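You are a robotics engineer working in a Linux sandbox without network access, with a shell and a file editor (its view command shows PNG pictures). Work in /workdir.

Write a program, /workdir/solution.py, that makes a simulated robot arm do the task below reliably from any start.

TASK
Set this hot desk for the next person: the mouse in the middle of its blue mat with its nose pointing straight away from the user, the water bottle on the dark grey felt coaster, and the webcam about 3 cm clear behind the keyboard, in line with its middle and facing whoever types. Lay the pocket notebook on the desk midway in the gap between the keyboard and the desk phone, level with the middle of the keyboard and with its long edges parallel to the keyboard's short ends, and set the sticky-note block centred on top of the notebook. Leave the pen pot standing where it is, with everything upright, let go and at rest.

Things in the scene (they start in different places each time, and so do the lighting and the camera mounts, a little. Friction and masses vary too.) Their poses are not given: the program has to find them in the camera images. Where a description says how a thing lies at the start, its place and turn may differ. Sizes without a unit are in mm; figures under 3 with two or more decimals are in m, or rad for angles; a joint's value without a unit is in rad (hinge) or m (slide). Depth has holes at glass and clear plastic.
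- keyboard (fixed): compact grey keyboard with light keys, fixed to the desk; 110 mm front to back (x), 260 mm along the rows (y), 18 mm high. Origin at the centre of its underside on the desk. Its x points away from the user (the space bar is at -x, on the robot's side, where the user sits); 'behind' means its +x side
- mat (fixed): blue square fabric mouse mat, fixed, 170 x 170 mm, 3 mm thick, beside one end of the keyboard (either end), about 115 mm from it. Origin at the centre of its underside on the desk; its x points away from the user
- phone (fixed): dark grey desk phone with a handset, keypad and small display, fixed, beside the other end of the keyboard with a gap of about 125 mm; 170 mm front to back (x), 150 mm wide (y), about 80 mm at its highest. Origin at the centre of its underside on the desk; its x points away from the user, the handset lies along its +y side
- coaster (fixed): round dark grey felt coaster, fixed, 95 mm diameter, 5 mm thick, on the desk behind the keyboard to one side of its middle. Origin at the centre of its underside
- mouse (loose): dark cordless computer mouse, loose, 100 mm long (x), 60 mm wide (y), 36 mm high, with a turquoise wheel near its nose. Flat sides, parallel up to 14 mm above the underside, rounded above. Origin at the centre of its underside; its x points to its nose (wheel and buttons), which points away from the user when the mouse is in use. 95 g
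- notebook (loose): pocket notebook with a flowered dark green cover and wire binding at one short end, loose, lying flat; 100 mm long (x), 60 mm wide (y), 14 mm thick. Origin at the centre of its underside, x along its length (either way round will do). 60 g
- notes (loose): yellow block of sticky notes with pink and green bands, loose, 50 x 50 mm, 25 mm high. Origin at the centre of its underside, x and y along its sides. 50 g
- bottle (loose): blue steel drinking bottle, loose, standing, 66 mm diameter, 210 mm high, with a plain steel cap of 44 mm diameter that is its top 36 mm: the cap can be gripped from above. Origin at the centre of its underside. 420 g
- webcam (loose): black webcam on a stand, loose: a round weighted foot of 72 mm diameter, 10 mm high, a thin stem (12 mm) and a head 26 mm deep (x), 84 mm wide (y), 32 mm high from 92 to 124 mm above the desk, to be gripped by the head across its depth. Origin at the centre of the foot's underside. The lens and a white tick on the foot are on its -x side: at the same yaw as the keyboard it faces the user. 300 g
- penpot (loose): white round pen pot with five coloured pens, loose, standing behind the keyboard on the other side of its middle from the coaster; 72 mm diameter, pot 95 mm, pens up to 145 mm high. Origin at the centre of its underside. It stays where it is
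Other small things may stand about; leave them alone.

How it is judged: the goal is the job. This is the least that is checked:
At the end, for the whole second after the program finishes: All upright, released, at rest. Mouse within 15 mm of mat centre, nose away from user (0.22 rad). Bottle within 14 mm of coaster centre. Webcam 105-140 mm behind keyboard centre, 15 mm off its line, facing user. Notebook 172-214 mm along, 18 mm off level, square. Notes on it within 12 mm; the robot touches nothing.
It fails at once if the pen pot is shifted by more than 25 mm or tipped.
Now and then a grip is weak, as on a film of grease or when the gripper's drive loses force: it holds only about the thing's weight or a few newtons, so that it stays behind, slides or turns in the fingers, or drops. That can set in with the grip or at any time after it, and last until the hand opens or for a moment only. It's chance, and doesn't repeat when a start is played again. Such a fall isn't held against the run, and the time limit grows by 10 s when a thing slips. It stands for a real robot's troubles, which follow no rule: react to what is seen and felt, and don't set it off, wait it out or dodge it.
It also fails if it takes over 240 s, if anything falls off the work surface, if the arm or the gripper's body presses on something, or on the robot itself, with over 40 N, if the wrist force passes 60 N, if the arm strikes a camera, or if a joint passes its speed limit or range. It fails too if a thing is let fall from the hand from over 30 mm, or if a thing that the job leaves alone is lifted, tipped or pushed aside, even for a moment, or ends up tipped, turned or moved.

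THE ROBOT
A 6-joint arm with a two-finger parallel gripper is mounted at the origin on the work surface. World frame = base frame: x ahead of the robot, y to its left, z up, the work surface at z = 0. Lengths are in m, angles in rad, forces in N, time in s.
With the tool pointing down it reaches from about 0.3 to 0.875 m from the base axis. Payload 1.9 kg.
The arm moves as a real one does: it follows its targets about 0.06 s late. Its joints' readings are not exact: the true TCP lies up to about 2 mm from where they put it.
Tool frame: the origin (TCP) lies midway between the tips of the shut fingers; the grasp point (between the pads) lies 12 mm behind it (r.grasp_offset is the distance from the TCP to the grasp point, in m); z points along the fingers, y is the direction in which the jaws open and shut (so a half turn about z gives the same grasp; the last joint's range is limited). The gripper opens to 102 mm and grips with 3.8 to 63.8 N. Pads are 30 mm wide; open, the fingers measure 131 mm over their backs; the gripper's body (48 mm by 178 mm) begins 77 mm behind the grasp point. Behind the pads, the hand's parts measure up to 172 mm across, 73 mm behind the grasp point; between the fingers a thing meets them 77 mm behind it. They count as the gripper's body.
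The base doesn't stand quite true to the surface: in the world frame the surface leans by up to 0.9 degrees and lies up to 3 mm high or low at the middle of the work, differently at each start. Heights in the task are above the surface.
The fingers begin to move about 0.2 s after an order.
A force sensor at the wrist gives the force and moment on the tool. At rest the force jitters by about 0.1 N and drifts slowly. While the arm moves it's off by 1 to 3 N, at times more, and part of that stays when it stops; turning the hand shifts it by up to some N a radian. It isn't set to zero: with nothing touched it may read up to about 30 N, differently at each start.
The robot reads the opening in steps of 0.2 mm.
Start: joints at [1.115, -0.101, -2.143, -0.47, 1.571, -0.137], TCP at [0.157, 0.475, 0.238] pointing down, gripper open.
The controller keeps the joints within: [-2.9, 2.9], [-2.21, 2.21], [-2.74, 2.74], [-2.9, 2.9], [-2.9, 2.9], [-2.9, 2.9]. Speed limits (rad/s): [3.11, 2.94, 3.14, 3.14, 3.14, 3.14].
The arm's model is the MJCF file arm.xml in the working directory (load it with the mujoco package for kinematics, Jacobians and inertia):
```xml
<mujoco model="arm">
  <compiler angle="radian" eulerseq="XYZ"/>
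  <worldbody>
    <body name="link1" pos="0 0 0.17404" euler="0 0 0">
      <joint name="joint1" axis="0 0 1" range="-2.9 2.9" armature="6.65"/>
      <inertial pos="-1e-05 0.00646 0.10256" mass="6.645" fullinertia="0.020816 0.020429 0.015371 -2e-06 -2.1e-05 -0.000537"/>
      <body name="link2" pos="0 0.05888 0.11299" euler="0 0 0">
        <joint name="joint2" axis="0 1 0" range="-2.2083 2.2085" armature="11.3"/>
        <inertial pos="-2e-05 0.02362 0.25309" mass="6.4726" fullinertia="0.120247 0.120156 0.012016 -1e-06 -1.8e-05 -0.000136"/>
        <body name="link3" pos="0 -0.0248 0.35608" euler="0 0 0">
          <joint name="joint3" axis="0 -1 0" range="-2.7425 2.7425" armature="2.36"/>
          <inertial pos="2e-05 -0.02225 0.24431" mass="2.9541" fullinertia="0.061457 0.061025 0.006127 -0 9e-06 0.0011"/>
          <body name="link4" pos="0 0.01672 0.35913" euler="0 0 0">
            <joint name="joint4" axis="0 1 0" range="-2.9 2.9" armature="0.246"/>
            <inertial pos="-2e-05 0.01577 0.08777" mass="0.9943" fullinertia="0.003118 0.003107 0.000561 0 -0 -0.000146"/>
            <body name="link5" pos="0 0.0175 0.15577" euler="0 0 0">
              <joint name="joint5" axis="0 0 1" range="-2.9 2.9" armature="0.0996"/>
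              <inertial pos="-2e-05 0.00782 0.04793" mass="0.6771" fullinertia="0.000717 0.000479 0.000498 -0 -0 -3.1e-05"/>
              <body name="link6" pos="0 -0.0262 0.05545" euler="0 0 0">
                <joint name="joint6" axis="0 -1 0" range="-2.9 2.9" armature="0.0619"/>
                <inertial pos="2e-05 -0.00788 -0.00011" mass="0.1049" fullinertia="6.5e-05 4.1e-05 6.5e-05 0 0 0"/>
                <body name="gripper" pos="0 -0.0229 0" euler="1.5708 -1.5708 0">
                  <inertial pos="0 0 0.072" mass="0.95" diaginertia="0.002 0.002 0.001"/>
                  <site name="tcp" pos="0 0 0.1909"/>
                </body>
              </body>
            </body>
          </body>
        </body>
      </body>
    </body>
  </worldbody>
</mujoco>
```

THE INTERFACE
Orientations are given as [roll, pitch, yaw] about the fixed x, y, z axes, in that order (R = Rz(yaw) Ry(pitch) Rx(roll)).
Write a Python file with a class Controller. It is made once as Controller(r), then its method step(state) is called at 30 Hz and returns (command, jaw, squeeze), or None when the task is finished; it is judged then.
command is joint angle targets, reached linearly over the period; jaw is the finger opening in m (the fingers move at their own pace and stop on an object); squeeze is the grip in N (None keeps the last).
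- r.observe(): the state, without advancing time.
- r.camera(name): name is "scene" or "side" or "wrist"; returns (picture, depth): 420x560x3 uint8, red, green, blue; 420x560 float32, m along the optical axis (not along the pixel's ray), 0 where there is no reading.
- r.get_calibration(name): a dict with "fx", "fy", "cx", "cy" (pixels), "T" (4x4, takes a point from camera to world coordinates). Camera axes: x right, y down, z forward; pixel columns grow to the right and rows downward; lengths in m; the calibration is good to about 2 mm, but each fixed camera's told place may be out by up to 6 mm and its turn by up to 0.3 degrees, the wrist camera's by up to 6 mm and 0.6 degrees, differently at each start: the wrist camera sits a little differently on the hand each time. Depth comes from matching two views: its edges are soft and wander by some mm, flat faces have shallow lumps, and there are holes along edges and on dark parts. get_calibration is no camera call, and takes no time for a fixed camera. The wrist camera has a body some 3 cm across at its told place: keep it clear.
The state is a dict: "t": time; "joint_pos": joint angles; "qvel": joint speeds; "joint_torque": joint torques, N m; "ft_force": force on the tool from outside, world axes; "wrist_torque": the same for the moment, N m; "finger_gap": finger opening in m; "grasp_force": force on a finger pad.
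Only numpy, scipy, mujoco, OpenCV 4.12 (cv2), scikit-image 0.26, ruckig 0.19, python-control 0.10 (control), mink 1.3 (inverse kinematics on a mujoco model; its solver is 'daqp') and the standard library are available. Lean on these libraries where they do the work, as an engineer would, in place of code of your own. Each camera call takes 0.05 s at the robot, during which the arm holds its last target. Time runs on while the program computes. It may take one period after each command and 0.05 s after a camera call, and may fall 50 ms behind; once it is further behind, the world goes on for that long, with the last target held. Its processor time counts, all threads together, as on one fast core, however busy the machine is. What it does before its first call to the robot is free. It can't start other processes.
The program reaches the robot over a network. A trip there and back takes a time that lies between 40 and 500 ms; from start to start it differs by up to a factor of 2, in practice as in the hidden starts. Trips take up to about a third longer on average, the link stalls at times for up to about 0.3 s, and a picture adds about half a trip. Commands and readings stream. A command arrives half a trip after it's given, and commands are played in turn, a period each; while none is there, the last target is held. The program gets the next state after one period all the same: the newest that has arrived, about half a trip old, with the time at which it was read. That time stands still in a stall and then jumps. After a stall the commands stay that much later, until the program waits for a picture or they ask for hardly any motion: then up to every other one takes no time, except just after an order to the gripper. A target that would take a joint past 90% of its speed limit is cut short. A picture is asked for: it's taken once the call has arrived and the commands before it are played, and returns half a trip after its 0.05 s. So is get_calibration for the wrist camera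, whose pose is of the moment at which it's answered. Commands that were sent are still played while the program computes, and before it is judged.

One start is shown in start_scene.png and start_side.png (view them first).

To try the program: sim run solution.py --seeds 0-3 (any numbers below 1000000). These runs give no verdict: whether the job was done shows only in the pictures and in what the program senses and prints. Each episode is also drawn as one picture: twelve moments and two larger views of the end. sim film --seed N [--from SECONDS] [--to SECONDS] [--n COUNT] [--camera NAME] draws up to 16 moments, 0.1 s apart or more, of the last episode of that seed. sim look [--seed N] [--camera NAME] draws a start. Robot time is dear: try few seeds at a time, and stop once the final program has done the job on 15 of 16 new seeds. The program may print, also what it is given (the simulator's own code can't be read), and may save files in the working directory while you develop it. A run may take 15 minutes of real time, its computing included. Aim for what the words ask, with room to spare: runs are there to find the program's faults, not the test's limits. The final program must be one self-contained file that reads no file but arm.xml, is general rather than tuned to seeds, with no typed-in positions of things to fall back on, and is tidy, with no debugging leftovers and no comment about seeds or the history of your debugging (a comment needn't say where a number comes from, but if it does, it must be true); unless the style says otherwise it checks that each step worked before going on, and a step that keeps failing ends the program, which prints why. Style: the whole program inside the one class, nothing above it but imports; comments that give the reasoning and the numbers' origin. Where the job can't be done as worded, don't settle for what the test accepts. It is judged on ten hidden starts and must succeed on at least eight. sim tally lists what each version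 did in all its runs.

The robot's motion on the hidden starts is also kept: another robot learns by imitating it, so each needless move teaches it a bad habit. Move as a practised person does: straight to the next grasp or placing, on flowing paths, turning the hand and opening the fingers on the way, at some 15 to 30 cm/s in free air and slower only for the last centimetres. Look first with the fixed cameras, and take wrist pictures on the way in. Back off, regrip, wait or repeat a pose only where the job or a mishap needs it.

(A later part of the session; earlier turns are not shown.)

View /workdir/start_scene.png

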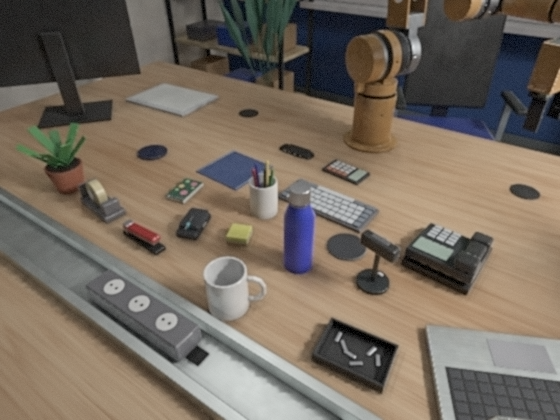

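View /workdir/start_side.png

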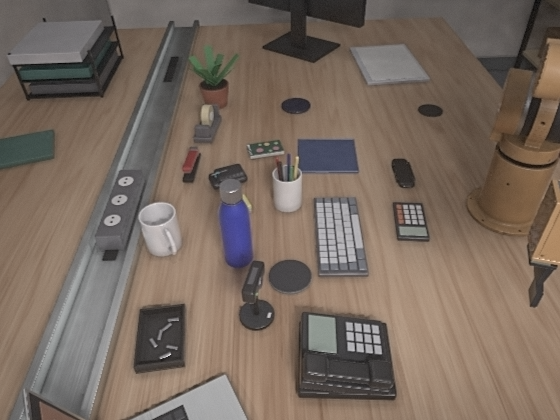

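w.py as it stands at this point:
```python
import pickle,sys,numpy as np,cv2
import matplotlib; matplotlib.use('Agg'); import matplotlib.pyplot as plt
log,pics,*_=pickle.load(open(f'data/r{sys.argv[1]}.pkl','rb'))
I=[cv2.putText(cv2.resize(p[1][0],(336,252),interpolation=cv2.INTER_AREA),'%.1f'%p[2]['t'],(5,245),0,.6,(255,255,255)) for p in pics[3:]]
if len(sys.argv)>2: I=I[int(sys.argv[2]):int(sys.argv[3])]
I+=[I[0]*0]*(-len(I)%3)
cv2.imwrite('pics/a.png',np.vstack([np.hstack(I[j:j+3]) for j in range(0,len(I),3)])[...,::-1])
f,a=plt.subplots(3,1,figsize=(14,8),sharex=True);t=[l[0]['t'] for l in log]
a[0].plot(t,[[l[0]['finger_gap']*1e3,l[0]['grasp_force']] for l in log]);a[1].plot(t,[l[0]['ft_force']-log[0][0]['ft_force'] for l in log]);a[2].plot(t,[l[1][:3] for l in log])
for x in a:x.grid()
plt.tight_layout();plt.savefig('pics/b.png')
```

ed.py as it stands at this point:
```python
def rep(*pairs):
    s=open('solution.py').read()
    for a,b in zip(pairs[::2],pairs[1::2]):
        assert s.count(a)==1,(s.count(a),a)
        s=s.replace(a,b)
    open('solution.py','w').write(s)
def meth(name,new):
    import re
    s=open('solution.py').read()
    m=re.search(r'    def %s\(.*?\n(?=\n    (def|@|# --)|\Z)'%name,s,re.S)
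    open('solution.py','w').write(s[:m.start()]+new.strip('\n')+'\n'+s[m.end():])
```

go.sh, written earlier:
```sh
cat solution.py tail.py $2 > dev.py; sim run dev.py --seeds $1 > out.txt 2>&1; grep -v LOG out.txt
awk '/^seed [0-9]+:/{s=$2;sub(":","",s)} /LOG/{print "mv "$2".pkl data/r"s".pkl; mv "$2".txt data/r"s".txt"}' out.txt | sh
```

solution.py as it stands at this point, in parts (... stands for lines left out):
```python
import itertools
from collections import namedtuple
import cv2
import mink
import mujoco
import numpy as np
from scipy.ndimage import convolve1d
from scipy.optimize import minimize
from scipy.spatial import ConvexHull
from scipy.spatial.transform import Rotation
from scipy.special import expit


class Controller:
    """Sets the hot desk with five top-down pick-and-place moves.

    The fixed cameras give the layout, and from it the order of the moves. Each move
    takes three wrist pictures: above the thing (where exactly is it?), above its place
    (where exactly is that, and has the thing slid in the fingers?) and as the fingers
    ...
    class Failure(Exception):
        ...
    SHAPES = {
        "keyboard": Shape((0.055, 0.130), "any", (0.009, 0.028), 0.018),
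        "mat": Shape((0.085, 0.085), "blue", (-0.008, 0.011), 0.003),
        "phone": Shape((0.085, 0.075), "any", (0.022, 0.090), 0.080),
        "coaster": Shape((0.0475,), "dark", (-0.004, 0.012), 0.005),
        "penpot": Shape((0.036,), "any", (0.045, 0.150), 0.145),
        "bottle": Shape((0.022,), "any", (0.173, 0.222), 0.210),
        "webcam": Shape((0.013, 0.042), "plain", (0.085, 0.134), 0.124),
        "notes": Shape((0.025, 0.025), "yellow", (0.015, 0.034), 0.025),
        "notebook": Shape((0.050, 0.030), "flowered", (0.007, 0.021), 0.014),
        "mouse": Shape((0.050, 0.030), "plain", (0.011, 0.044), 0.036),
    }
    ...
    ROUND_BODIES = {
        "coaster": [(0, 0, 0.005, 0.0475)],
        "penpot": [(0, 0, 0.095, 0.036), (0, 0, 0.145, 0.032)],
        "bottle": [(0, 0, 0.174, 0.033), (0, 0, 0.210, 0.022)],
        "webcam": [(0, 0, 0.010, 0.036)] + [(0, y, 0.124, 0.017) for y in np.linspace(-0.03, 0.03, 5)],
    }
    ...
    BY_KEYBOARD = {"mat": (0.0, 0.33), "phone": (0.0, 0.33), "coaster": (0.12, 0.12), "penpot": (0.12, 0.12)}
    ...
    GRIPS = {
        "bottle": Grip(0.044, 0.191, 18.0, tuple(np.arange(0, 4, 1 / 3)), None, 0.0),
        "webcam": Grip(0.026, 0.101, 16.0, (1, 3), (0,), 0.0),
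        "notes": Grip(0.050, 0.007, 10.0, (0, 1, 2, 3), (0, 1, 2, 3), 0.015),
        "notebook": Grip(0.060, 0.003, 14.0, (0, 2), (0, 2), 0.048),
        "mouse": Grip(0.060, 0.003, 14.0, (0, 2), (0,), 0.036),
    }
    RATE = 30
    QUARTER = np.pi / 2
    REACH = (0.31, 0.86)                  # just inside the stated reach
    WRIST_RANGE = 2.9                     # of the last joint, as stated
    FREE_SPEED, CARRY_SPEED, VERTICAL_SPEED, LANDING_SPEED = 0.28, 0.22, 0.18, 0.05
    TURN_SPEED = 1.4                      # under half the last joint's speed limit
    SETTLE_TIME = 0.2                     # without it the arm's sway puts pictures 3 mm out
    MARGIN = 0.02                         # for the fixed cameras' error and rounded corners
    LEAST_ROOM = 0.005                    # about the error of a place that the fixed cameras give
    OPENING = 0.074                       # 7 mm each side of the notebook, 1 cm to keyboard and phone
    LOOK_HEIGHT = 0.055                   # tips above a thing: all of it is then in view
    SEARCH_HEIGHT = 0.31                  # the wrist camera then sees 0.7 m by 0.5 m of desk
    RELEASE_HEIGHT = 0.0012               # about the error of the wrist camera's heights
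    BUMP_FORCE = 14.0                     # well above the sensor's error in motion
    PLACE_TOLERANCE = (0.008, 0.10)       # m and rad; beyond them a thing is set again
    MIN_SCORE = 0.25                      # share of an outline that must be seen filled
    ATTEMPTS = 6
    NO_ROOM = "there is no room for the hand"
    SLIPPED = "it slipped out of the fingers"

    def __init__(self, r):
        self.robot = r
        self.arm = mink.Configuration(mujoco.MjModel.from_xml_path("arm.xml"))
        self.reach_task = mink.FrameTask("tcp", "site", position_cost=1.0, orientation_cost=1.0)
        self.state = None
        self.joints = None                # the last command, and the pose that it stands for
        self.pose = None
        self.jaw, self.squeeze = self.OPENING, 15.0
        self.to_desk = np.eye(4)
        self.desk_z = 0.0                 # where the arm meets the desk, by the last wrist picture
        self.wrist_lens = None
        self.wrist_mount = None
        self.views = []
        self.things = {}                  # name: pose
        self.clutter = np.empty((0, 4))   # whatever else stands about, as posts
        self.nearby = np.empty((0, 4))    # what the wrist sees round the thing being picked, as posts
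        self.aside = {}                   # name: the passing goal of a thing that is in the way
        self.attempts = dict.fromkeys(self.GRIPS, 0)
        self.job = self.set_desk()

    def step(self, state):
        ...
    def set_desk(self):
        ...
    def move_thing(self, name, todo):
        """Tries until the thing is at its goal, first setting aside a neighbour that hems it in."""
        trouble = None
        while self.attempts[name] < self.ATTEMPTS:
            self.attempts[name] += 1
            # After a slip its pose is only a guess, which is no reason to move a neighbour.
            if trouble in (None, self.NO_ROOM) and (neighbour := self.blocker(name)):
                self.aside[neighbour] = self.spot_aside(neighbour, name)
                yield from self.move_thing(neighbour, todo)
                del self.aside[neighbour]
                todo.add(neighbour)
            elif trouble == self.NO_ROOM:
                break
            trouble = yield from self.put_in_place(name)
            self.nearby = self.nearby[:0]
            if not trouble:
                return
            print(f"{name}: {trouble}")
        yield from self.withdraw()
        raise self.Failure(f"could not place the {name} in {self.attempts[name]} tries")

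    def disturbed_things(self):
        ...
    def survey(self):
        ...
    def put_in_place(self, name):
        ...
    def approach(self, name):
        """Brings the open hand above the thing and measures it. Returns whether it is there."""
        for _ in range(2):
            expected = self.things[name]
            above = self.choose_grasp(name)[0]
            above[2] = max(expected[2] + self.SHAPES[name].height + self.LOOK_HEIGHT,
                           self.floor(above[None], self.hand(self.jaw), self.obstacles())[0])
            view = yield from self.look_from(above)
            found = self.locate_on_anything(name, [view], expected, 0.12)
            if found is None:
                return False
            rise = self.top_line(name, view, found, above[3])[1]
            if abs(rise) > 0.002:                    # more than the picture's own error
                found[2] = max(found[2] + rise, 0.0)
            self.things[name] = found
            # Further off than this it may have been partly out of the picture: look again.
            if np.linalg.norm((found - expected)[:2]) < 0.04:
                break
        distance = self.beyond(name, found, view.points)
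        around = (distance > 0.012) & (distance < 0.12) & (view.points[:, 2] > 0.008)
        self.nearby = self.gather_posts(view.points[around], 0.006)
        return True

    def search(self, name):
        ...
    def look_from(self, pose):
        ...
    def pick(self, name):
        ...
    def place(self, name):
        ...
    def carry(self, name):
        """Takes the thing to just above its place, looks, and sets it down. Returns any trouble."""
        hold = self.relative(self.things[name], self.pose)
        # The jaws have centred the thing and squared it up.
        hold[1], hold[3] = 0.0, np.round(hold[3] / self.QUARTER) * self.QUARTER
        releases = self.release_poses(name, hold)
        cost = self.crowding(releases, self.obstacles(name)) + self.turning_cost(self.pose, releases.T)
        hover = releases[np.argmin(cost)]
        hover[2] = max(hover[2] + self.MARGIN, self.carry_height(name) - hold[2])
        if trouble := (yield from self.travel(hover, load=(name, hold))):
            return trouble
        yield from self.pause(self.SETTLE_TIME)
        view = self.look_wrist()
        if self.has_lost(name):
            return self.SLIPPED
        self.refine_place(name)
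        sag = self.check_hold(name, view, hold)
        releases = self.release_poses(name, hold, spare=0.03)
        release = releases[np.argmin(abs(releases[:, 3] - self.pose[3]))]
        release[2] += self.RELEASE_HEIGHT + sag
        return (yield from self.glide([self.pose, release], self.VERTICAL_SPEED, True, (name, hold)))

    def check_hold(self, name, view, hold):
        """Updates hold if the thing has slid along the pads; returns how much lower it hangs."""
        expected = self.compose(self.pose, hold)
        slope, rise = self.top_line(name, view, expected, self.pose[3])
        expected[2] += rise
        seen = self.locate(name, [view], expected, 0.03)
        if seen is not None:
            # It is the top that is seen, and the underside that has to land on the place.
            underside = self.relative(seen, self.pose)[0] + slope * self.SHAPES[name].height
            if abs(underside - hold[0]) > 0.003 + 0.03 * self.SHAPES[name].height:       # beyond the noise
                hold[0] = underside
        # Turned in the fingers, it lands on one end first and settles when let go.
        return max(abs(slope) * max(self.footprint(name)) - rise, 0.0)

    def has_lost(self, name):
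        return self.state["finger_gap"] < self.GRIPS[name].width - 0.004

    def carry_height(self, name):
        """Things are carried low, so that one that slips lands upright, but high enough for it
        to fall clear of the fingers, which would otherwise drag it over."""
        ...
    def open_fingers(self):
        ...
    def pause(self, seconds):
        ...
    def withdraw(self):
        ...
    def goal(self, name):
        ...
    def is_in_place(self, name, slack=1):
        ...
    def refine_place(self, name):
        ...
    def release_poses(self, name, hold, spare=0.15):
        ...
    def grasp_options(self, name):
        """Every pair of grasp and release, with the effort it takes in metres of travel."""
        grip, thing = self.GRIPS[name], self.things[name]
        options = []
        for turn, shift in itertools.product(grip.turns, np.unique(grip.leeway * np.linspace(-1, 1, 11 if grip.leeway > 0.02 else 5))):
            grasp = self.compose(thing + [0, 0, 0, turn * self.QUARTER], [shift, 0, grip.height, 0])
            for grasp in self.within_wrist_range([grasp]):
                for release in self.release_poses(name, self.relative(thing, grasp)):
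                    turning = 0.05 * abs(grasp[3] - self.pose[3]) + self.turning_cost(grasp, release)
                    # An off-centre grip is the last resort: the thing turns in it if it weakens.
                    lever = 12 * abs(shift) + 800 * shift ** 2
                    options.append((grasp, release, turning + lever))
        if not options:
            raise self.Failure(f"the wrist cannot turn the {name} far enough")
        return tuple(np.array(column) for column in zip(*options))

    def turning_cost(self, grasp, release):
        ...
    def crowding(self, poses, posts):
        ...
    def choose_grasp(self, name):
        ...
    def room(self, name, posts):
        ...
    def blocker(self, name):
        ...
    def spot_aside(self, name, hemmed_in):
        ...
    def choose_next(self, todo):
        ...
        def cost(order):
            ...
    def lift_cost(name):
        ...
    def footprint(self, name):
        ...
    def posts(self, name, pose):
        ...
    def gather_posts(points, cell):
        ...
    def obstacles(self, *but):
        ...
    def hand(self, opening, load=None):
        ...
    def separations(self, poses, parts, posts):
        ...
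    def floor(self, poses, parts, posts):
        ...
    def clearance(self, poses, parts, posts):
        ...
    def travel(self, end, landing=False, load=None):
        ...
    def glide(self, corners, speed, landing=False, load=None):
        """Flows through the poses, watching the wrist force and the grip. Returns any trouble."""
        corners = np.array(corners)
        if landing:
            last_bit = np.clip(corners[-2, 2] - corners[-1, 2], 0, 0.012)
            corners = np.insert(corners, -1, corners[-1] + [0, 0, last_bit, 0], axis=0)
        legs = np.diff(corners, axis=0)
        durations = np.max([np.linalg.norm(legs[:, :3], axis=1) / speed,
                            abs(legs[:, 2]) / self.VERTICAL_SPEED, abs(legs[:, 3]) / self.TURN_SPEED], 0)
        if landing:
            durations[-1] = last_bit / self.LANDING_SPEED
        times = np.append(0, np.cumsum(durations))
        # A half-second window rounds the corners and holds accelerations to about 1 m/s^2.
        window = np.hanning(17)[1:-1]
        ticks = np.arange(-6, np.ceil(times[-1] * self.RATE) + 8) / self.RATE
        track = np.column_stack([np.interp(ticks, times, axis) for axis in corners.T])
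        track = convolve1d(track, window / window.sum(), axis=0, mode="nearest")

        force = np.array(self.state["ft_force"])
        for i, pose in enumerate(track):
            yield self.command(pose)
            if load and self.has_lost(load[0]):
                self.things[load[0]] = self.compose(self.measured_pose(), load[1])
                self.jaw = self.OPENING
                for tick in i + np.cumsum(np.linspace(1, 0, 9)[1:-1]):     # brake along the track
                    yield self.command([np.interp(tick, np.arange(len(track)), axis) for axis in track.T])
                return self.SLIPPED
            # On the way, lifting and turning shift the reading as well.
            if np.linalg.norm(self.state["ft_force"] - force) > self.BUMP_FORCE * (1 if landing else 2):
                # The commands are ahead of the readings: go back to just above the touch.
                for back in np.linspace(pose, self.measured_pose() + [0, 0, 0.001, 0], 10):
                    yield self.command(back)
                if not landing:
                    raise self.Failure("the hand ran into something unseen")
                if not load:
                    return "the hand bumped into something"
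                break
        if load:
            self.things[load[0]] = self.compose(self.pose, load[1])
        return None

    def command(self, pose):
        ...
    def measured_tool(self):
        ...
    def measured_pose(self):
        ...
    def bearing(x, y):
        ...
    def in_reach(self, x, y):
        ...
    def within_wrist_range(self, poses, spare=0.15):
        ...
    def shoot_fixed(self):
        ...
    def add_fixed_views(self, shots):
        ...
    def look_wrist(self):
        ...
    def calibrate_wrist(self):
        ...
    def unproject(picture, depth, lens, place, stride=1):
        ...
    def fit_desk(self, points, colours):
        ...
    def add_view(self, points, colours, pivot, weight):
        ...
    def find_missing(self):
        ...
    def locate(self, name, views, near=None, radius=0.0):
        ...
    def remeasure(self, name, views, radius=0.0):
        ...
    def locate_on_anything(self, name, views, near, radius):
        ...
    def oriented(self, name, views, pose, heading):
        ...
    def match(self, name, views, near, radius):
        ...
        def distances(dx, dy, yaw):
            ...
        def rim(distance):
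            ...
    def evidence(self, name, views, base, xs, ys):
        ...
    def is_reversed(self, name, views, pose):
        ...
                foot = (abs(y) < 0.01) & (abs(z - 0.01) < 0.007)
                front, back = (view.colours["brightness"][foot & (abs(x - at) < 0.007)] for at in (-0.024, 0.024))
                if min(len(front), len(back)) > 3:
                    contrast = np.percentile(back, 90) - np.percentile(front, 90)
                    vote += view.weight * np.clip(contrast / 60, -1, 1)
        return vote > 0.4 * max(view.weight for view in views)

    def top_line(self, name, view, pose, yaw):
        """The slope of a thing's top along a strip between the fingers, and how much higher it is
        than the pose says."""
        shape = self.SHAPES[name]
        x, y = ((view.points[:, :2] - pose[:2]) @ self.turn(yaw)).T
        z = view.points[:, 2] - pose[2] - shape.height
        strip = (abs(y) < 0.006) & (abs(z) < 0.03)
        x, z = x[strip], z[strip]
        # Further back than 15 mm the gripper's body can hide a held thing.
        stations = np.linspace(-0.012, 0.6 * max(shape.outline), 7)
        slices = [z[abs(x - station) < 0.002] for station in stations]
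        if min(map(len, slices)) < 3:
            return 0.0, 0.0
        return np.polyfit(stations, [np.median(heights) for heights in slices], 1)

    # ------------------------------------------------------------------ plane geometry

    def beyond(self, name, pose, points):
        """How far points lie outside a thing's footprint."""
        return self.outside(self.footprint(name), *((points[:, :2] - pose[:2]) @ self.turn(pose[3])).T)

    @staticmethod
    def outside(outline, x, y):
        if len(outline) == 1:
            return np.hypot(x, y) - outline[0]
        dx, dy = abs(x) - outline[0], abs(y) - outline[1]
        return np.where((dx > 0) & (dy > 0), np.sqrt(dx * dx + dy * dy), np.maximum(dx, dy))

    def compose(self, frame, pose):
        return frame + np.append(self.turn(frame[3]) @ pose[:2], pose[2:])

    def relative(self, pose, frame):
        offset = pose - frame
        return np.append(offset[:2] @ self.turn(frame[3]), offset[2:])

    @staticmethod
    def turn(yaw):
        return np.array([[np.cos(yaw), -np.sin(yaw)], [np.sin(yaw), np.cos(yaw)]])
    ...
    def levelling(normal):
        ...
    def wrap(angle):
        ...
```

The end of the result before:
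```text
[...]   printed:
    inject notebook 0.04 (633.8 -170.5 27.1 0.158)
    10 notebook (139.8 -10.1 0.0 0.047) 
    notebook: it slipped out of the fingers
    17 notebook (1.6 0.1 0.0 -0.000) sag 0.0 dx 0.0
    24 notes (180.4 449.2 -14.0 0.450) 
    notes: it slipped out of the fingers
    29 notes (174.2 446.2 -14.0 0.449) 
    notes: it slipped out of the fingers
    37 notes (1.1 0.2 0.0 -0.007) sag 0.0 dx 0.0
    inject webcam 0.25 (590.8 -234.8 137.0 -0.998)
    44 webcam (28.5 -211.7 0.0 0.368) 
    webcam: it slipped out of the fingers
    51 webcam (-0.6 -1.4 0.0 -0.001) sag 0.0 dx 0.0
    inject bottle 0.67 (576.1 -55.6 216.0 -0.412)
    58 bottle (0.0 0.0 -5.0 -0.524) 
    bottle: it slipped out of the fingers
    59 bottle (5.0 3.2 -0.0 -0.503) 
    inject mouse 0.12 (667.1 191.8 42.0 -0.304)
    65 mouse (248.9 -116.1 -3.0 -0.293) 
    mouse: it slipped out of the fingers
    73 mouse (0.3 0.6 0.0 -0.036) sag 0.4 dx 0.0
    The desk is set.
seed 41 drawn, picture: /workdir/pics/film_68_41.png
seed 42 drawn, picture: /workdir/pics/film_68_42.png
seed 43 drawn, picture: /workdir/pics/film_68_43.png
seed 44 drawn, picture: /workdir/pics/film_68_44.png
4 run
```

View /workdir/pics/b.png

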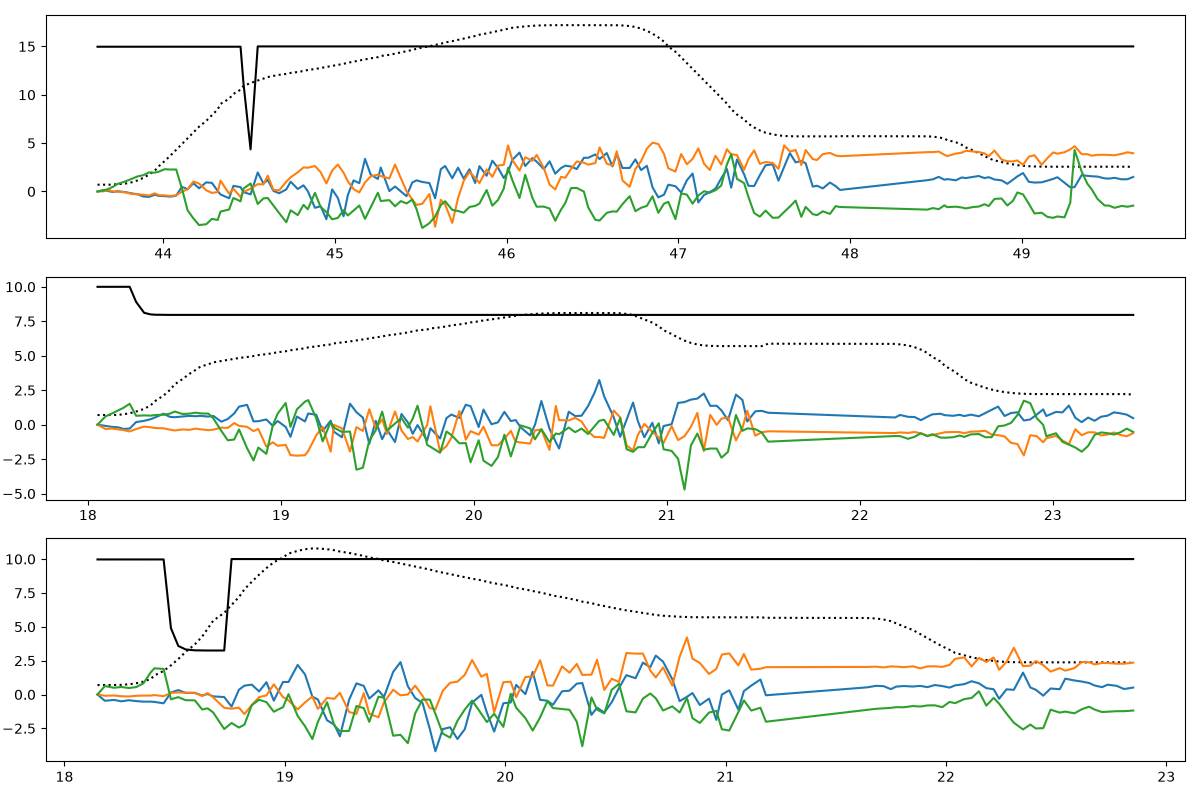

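```bash
cd /workdir; head -24 data/r41.txt; python w.py 41 0 6
```

View /workdir/pics/a.png

View /workdir/pics/b.png

```text
1.9 START notebook
6.6   look (641.4 -154.6 68.7 -0.232) err (0.2 -0.1 1.1 0.000) desk 0.3 gap 73.9 f 0.0
6.6   match notebook 0.98 (644.9 -151.2 0.0 -0.200) d (3.6 3.4 0.0 0.032)
10.8 END notebook it slipped out of the fingers (38.8 -187.7 0.0 -0.103)
10.8 START notebook
12.6   look (497.2 -21.1 80.7 -0.078) err (0.4 0.1 0.6 0.000) desk 0.5 gap 73.9 f 0.0
12.6   match notebook 0.25 (486.4 -36.4 0.0 -0.075) d (27.5 -18.4 0.0 0.002)
12.6   match notebook 0.52 (483.8 -36.4 9.0 -0.069) d (24.9 -18.3 0.0 0.008)
12.6   match notebook 0.41 (458.7 -52.0 18.0 1.139) d (-0.2 -33.9 0.0 1.216)
12.6   match notebook 0.00 (317.6 32.6 30.0 1.657) d (-141.3 50.7 0.0 1.734)
12.6   match notebook 0.00 (329.6 32.6 45.0 1.509) d (-129.3 50.7 0.0 1.586)
12.6   match notebook 0.00 (325.6 -107.4 60.0 1.943) d (-133.3 -89.3 0.0 2.020)
17.6   look (444.1 169.3 28.3 0.026) err (0.4 0.0 0.7 -0.000) desk 0.2 gap 59.3 f 27.2
17.6   match keyboard 0.88 (423.9 -23.0 0.0 0.051) d (3.7 1.4 0.0 0.025)
17.6   match phone 0.87 (409.2 307.7 0.0 0.096) d (-2.4 1.2 0.0 -0.010)
17.6   match notebook 0.37 (395.2 166.8 25.3 0.095) d (-20.1 -1.8 0.0 0.069)
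17.6   hold (-28.8 0.0 -3.0 0.000) (-48.9 0.0 -3.0 0.000) sag 0.0 dx -20.1 ()
19.7   look (462.3 172.4 13.2 0.049) err (0.1 -0.2 -0.1 -0.000) desk 1.0 gap 73.9 f 0.0
19.7   match notebook 0.72 (437.2 171.3 0.0 0.052) d (23.1 1.5 0.0 0.001)
19.7 END notebook it came to rest off its place (23.2 0.3 0.0 0.001)
19.7 START notebook
21.6   look (437.2 171.3 99.8 0.052) err (-0.3 0.1 -0.5 0.000) desk 1.2 gap 73.9 f 0.0
21.6   match notebook 0.99 (436.5 171.0 0.0 0.050) d (-0.8 -0.3 0.0 -0.002)
26.0   look (414.1 169.8 28.2 0.051) err (0.6 0.1 1.3 0.000) desk 1.1 gap 59.9 f 14.0
```

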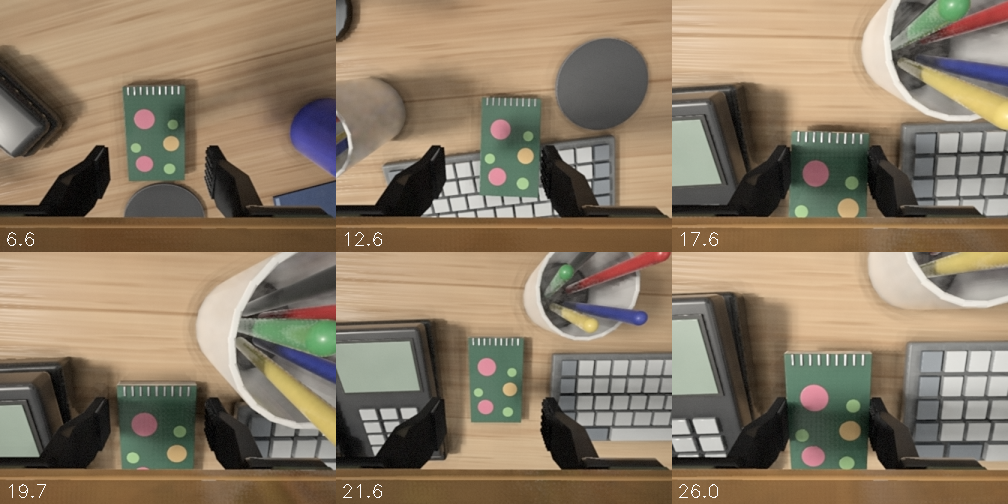

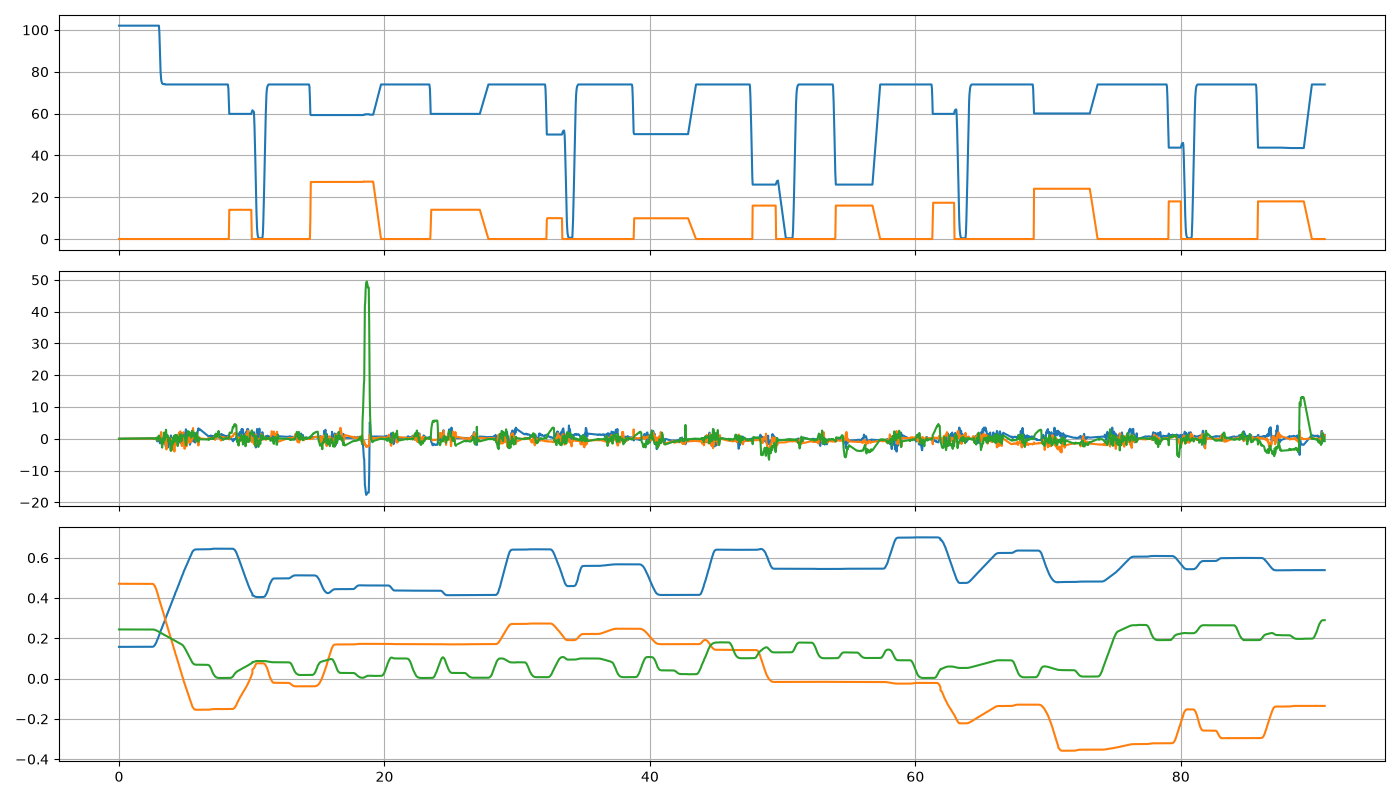

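```bash
cd /workdir; python - <<'E'
from ed import rep,meth
meth('top_line','''
    def top_line(self, name, view, pose, yaw):
        """The slope of a thing's top in the given direction, and how much higher its middle is than
        the pose says. None if too little of it is seen: the gripper's body can hide its rear."""
        shape = self.SHAPES[name]
        x, y = ((view.points[:, :2] - pose[:2]) @ self.turn(yaw)).T
        z = view.points[:, 2] - pose[2] - shape.height
        strip = (abs(y) < 0.006) & (abs(z) < 0.03) & (view.points[:, 2] > 0.008)
        x, z = x[strip], z[strip]
        stations = 0.55 * max(shape.outline) * np.linspace(-1, 1, 15) * (1.5 if name == "notebook" else 1)
        slices = {station: z[abs(x - station) < 0.002] for station in stations}
        profile = {station: np.median(heights) for station, heights in slices.items() if len(heights) > 2}
        if len(profile) < 3:
            return None
        return theilslopes(list(profile.values()), list(profile), method="joint")[:2]

    def measure_leaning(self, name, view, pose, yaw):
        """Refines the pose of a thing that may lean in the given direction. Returns the pose of the
        point one height below the middle of its top, and its slope; or None."""
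        line = self.top_line(name, view, pose, yaw)
        if line is None:
            return None
        slope, rise = line
        pose = pose + [0, 0, rise, 0]
        direction = self.turn(yaw)[:, 0]
        # Sheared back to level, it looks as it does when it stands.
        points = view.points - np.outer((view.points[:, :2] - pose[:2]) @ direction, [0, 0, slope])
        found = self.locate(name, [view._replace(points=points)], pose)
        if found is None:
            return pose, slope
        found[2] += slope * (found - pose)[:2] @ direction
        return found, slope
''')
meth('check_hold','''
    def check_hold(self, name, view, hold):
        """Updates hold if the thing has slid along the pads; returns how much lower it hangs."""
        measured = self.measure_leaning(name, view, self.compose(self.pose, hold), self.pose[3])
        if measured is None:
            return 0.008                             # unknown: a short fall is safer than a push
        seen, slope = self.relative(measured[0], self.pose), measured[1]
        # It is the top that is seen, and the underside that has to land on the place.
        height = self.SHAPES[name].height
        underside = seen[0] + slope * height
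        if abs(underside - hold[0]) > 0.003 + 0.03 * height:         # beyond the picture's noise
            hold[0] = underside
        # Turned in the fingers, it lands on one end first and settles when let go.
        return max(hold[2] - seen[2] + abs(slope) * max(self.footprint(name)), 0.0)
''')
rep('from scipy.special import expit\n','from scipy.special import expit\nfrom scipy.stats import theilslopes\n',
'''            rise = self.top_line(name, view, found, above[3])[1]
            if abs(rise) > 0.002:                    # more than the picture's own error
                found[2] = max(found[2] + rise, 0.0)
            self.things[name] = found
''','''            found, slope = self.measure_leaning(name, view, found, found[3]) or (found, 0.0)
            if found[2] < 0.002:                     # within the picture's error of lying on the desk
                found[2] = slope = 0.0
            self.things[name], self.lean = found, {name: slope}
''',
'''        self.aside = {} ''','''        self.lean = {}                    # name: slope along x, of the thing being picked
        self.aside = {} ''',
'''            self.nearby = self.nearby[:0]
''','''            self.nearby, self.lean = self.nearby[:0], {}
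''',
'''[shift, 0, grip.height, 0])
''','''[shift, 0, 0, 0])
            underside = thing[2] + self.lean.get(name, 0) * self.relative(grasp, thing)[0]
            grasp[2] = max(underside, 0) + grip.height
''',
'''        stations = 0.55 * max(shape.outline) * np.linspace(-1, 1, 15) * (1.5 if name == "notebook" else 1)
''','''        flat = 0.85 if name == "notebook" else 0.6           # the share of the top that is not rounded
        stations = flat * max(shape.outline) * np.linspace(-1, 1, 15)
''',
'RELEASE_HEIGHT = 0.0012','RELEASE_HEIGHT = 0.0015',
'''        release[2] += self.RELEASE_HEIGHT + sag
''','''        release[2] += self.RELEASE_HEIGHT + sag
        if self.clearance(release[None], self.hand(self.OPENING), self.posts("penpot", self.things["penpot"])) < 0:
            release[:2] = self.pose[:2]              # better to grip it afresh than to nudge the pot
        self.squeeze = min(self.squeeze, self.LANDING_SQUEEZE)
''',
'''    BUMP_FORCE''','''    LANDING_SQUEEZE = 20.0                # things slide at about twice the squeeze; the limit is 60 N
    BUMP_FORCE''')
E
time sh go.sh 100-107
```

```text
seed 100: ran (58.21 s, 0.99 s of it while the program computed)
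  peaks (forces smoothed over 0.04 s; joint_speed as a share of its limit): {'wrist_N': 18.54, 'joint_speed': 0.42}
  printed:
    15 notebook (1.0 0.0 0.0 0.006) sag 0.0 dx 0.0
    25 notes (-0.6 0.3 0.0 -0.004) sag 0.0 dx 0.0
    34 bottle (3.6 -0.0 0.0 -0.001) sag 4.5 dx 0.0
    45 mouse (0.7 0.6 0.0 -0.015) sag 0.0 dx 0.0
    54 webcam (1.8 -1.6 0.0 0.009) sag 0.0 dx 0.0
    The desk is set.
seed 101: ran (56.14 s, 0.96 s of it while the program computed)
  peaks (forces smoothed over 0.04 s; joint_speed as a share of its limit): {'wrist_N': 6.69, 'joint_speed': 0.34}
  printed:
    15 notebook (-0.2 0.3 0.0 0.005) sag 0.0 dx 0.0
    25 mouse (0.8 0.8 0.0 -0.012) sag 0.4 dx 0.0
    35 notes (0.9 0.9 0.0 -0.004) sag 0.0 dx 0.0
    44 webcam (0.1 -0.0 0.0 0.018) sag 0.2 dx 0.0
    52 bottle (-0.4 0.3 0.0 0.023) sag 0.9 dx 0.0
    The desk is set.
seed 102: ran (60.58 s, 0.99 s of it while the program computed)
  peaks (forces smoothed over 0.04 s; joint_speed as a share of its limit): {'wrist_N': 5.62, 'joint_speed': 0.51}
  printed:
    14 mouse (0.9 1.0 0.0 0.002) sag 1.5 dx 0.0
    23 bottle (0.7 0.3 0.0 0.059) sag 1.2 dx 0.0
    34 notebook (1.1 0.5 0.0 0.003) sag 0.0 dx 0.0
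    43 webcam (-0.2 -1.8 0.0 0.029) sag 0.6 dx 0.0
    49 notes (269.1 199.8 -14.0 0.585) 
    notes: it slipped out of the fingers
    57 notes (0.4 -0.3 0.0 0.005) sag 0.0 dx 0.0
    The desk is set.
seed 103: ran (58.55 s, 0.91 s of it while the program computed)
  peaks (forces smoothed over 0.04 s; joint_speed as a share of its limit): {'wrist_N': 5.84, 'joint_speed': 0.54}
  printed:
    14 notebook (1.5 0.4 0.0 -0.009) sag 0.0 dx 0.0
    24 bottle (0.8 0.4 0.0 0.040) sag 0.6 dx 0.0
    34 notes (0.8 0.3 0.0 0.034) sag 0.0 dx 0.0
    45 mouse (0.9 0.7 0.0 -0.007) sag 0.0 dx 0.0
    55 webcam (0.4 -1.6 0.0 0.003) sag 0.0 dx 0.0
    The desk is set.
seed 104: ran (51.51 s, 1.17 s of it while the program computed)
  peaks (forces smoothed over 0.04 s; joint_speed as a share of its limit): {'wrist_N': 6.03, 'joint_speed': 0.48}
  printed:
    12 notebook (0.8 0.4 0.0 0.005) sag 0.0 dx 0.0
    20 webcam (-0.1 1.0 0.0 0.003) sag 0.0 dx 0.0
    29 notes (-0.3 -0.0 0.0 -0.049) sag 0.7 dx 0.0
    39 bottle (0.3 0.3 0.0 -0.027) sag 0.6 dx 0.0
    48 mouse (0.6 0.7 0.0 -0.014) sag 5.4 dx 0.0
    The desk is set.
seed 105: ran (60.23 s, 1.18 s of it while the program computed)
  peaks (forces smoothed over 0.04 s; joint_speed as a share of its limit): {'wrist_N': 6.14, 'joint_speed': 0.43}
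  printed:
    16 mouse (-0.4 0.5 0.0 0.006) sag 0.0 dx 0.0
    27 notebook (1.6 -0.3 0.0 -0.003) sag 0.0 dx 0.0
    37 webcam (-0.1 -1.6 0.0 0.026) sag 0.0 dx 0.0
    46 bottle (-0.1 -0.4 0.0 -0.056) sag 0.0 dx 0.0
    56 notes (-0.3 0.2 0.0 0.003) sag 0.0 dx 0.0
    The desk is set.
seed 106: ran (54.91 s, 0.94 s of it while the program computed)
  peaks (forces smoothed over 0.04 s; joint_speed as a share of its limit): {'wrist_N': 7.42, 'joint_speed': 0.43}
  printed:
    14 notebook (1.4 -0.2 0.0 0.007) sag 0.7 dx 0.0
    24 mouse (-0.0 0.5 0.0 -0.018) sag 1.5 dx 0.0
    33 notes (-0.5 -0.1 0.0 -0.002) sag 0.0 dx 0.0
    42 bottle (-0.2 0.1 0.0 0.017) sag 2.2 dx 0.0
    51 webcam (0.2 -0.2 0.0 0.004) sag 1.6 dx 0.0
    The desk is set.
seed 107: ran (58.32 s, 0.92 s of it while the program computed)
  peaks (forces smoothed over 0.04 s; joint_speed as a share of its limit): {'wrist_N': 4.93, 'joint_speed': 0.3}
  printed:
    14 mouse (-0.2 0.4 0.0 0.012) sag 0.4 dx 0.0
    23 bottle (-0.1 0.5 0.0 -0.044) sag 0.0 dx 0.0
    33 notebook (2.0 -0.0 0.0 0.010) sag 0.0 dx 0.0
    45 notes (-0.2 0.6 0.0 -0.025) sag 0.0 dx 0.0
    54 webcam (-0.2 1.7 0.0 0.010) sag 0.0 dx 0.0
    The desk is set.
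seed 100 drawn, picture: /workdir/pics/film_76_100.png
seed 101 drawn, picture: /workdir/pics/film_76_101.png
seed 102 drawn, picture: /workdir/pics/film_76_102.png
seed 103 drawn, picture: /workdir/pics/film_76_103.png
seed 104 drawn, picture: /workdir/pics/film_76_104.png
seed 105 drawn, picture: /workdir/pics/film_76_105.png
seed 106 drawn, picture: /workdir/pics/film_76_106.png
seed 107 drawn, picture: /workdir/pics/film_76_107.png
8 run

real	1m24.684s
user	0m0.056s
sys	0m0.022s
```

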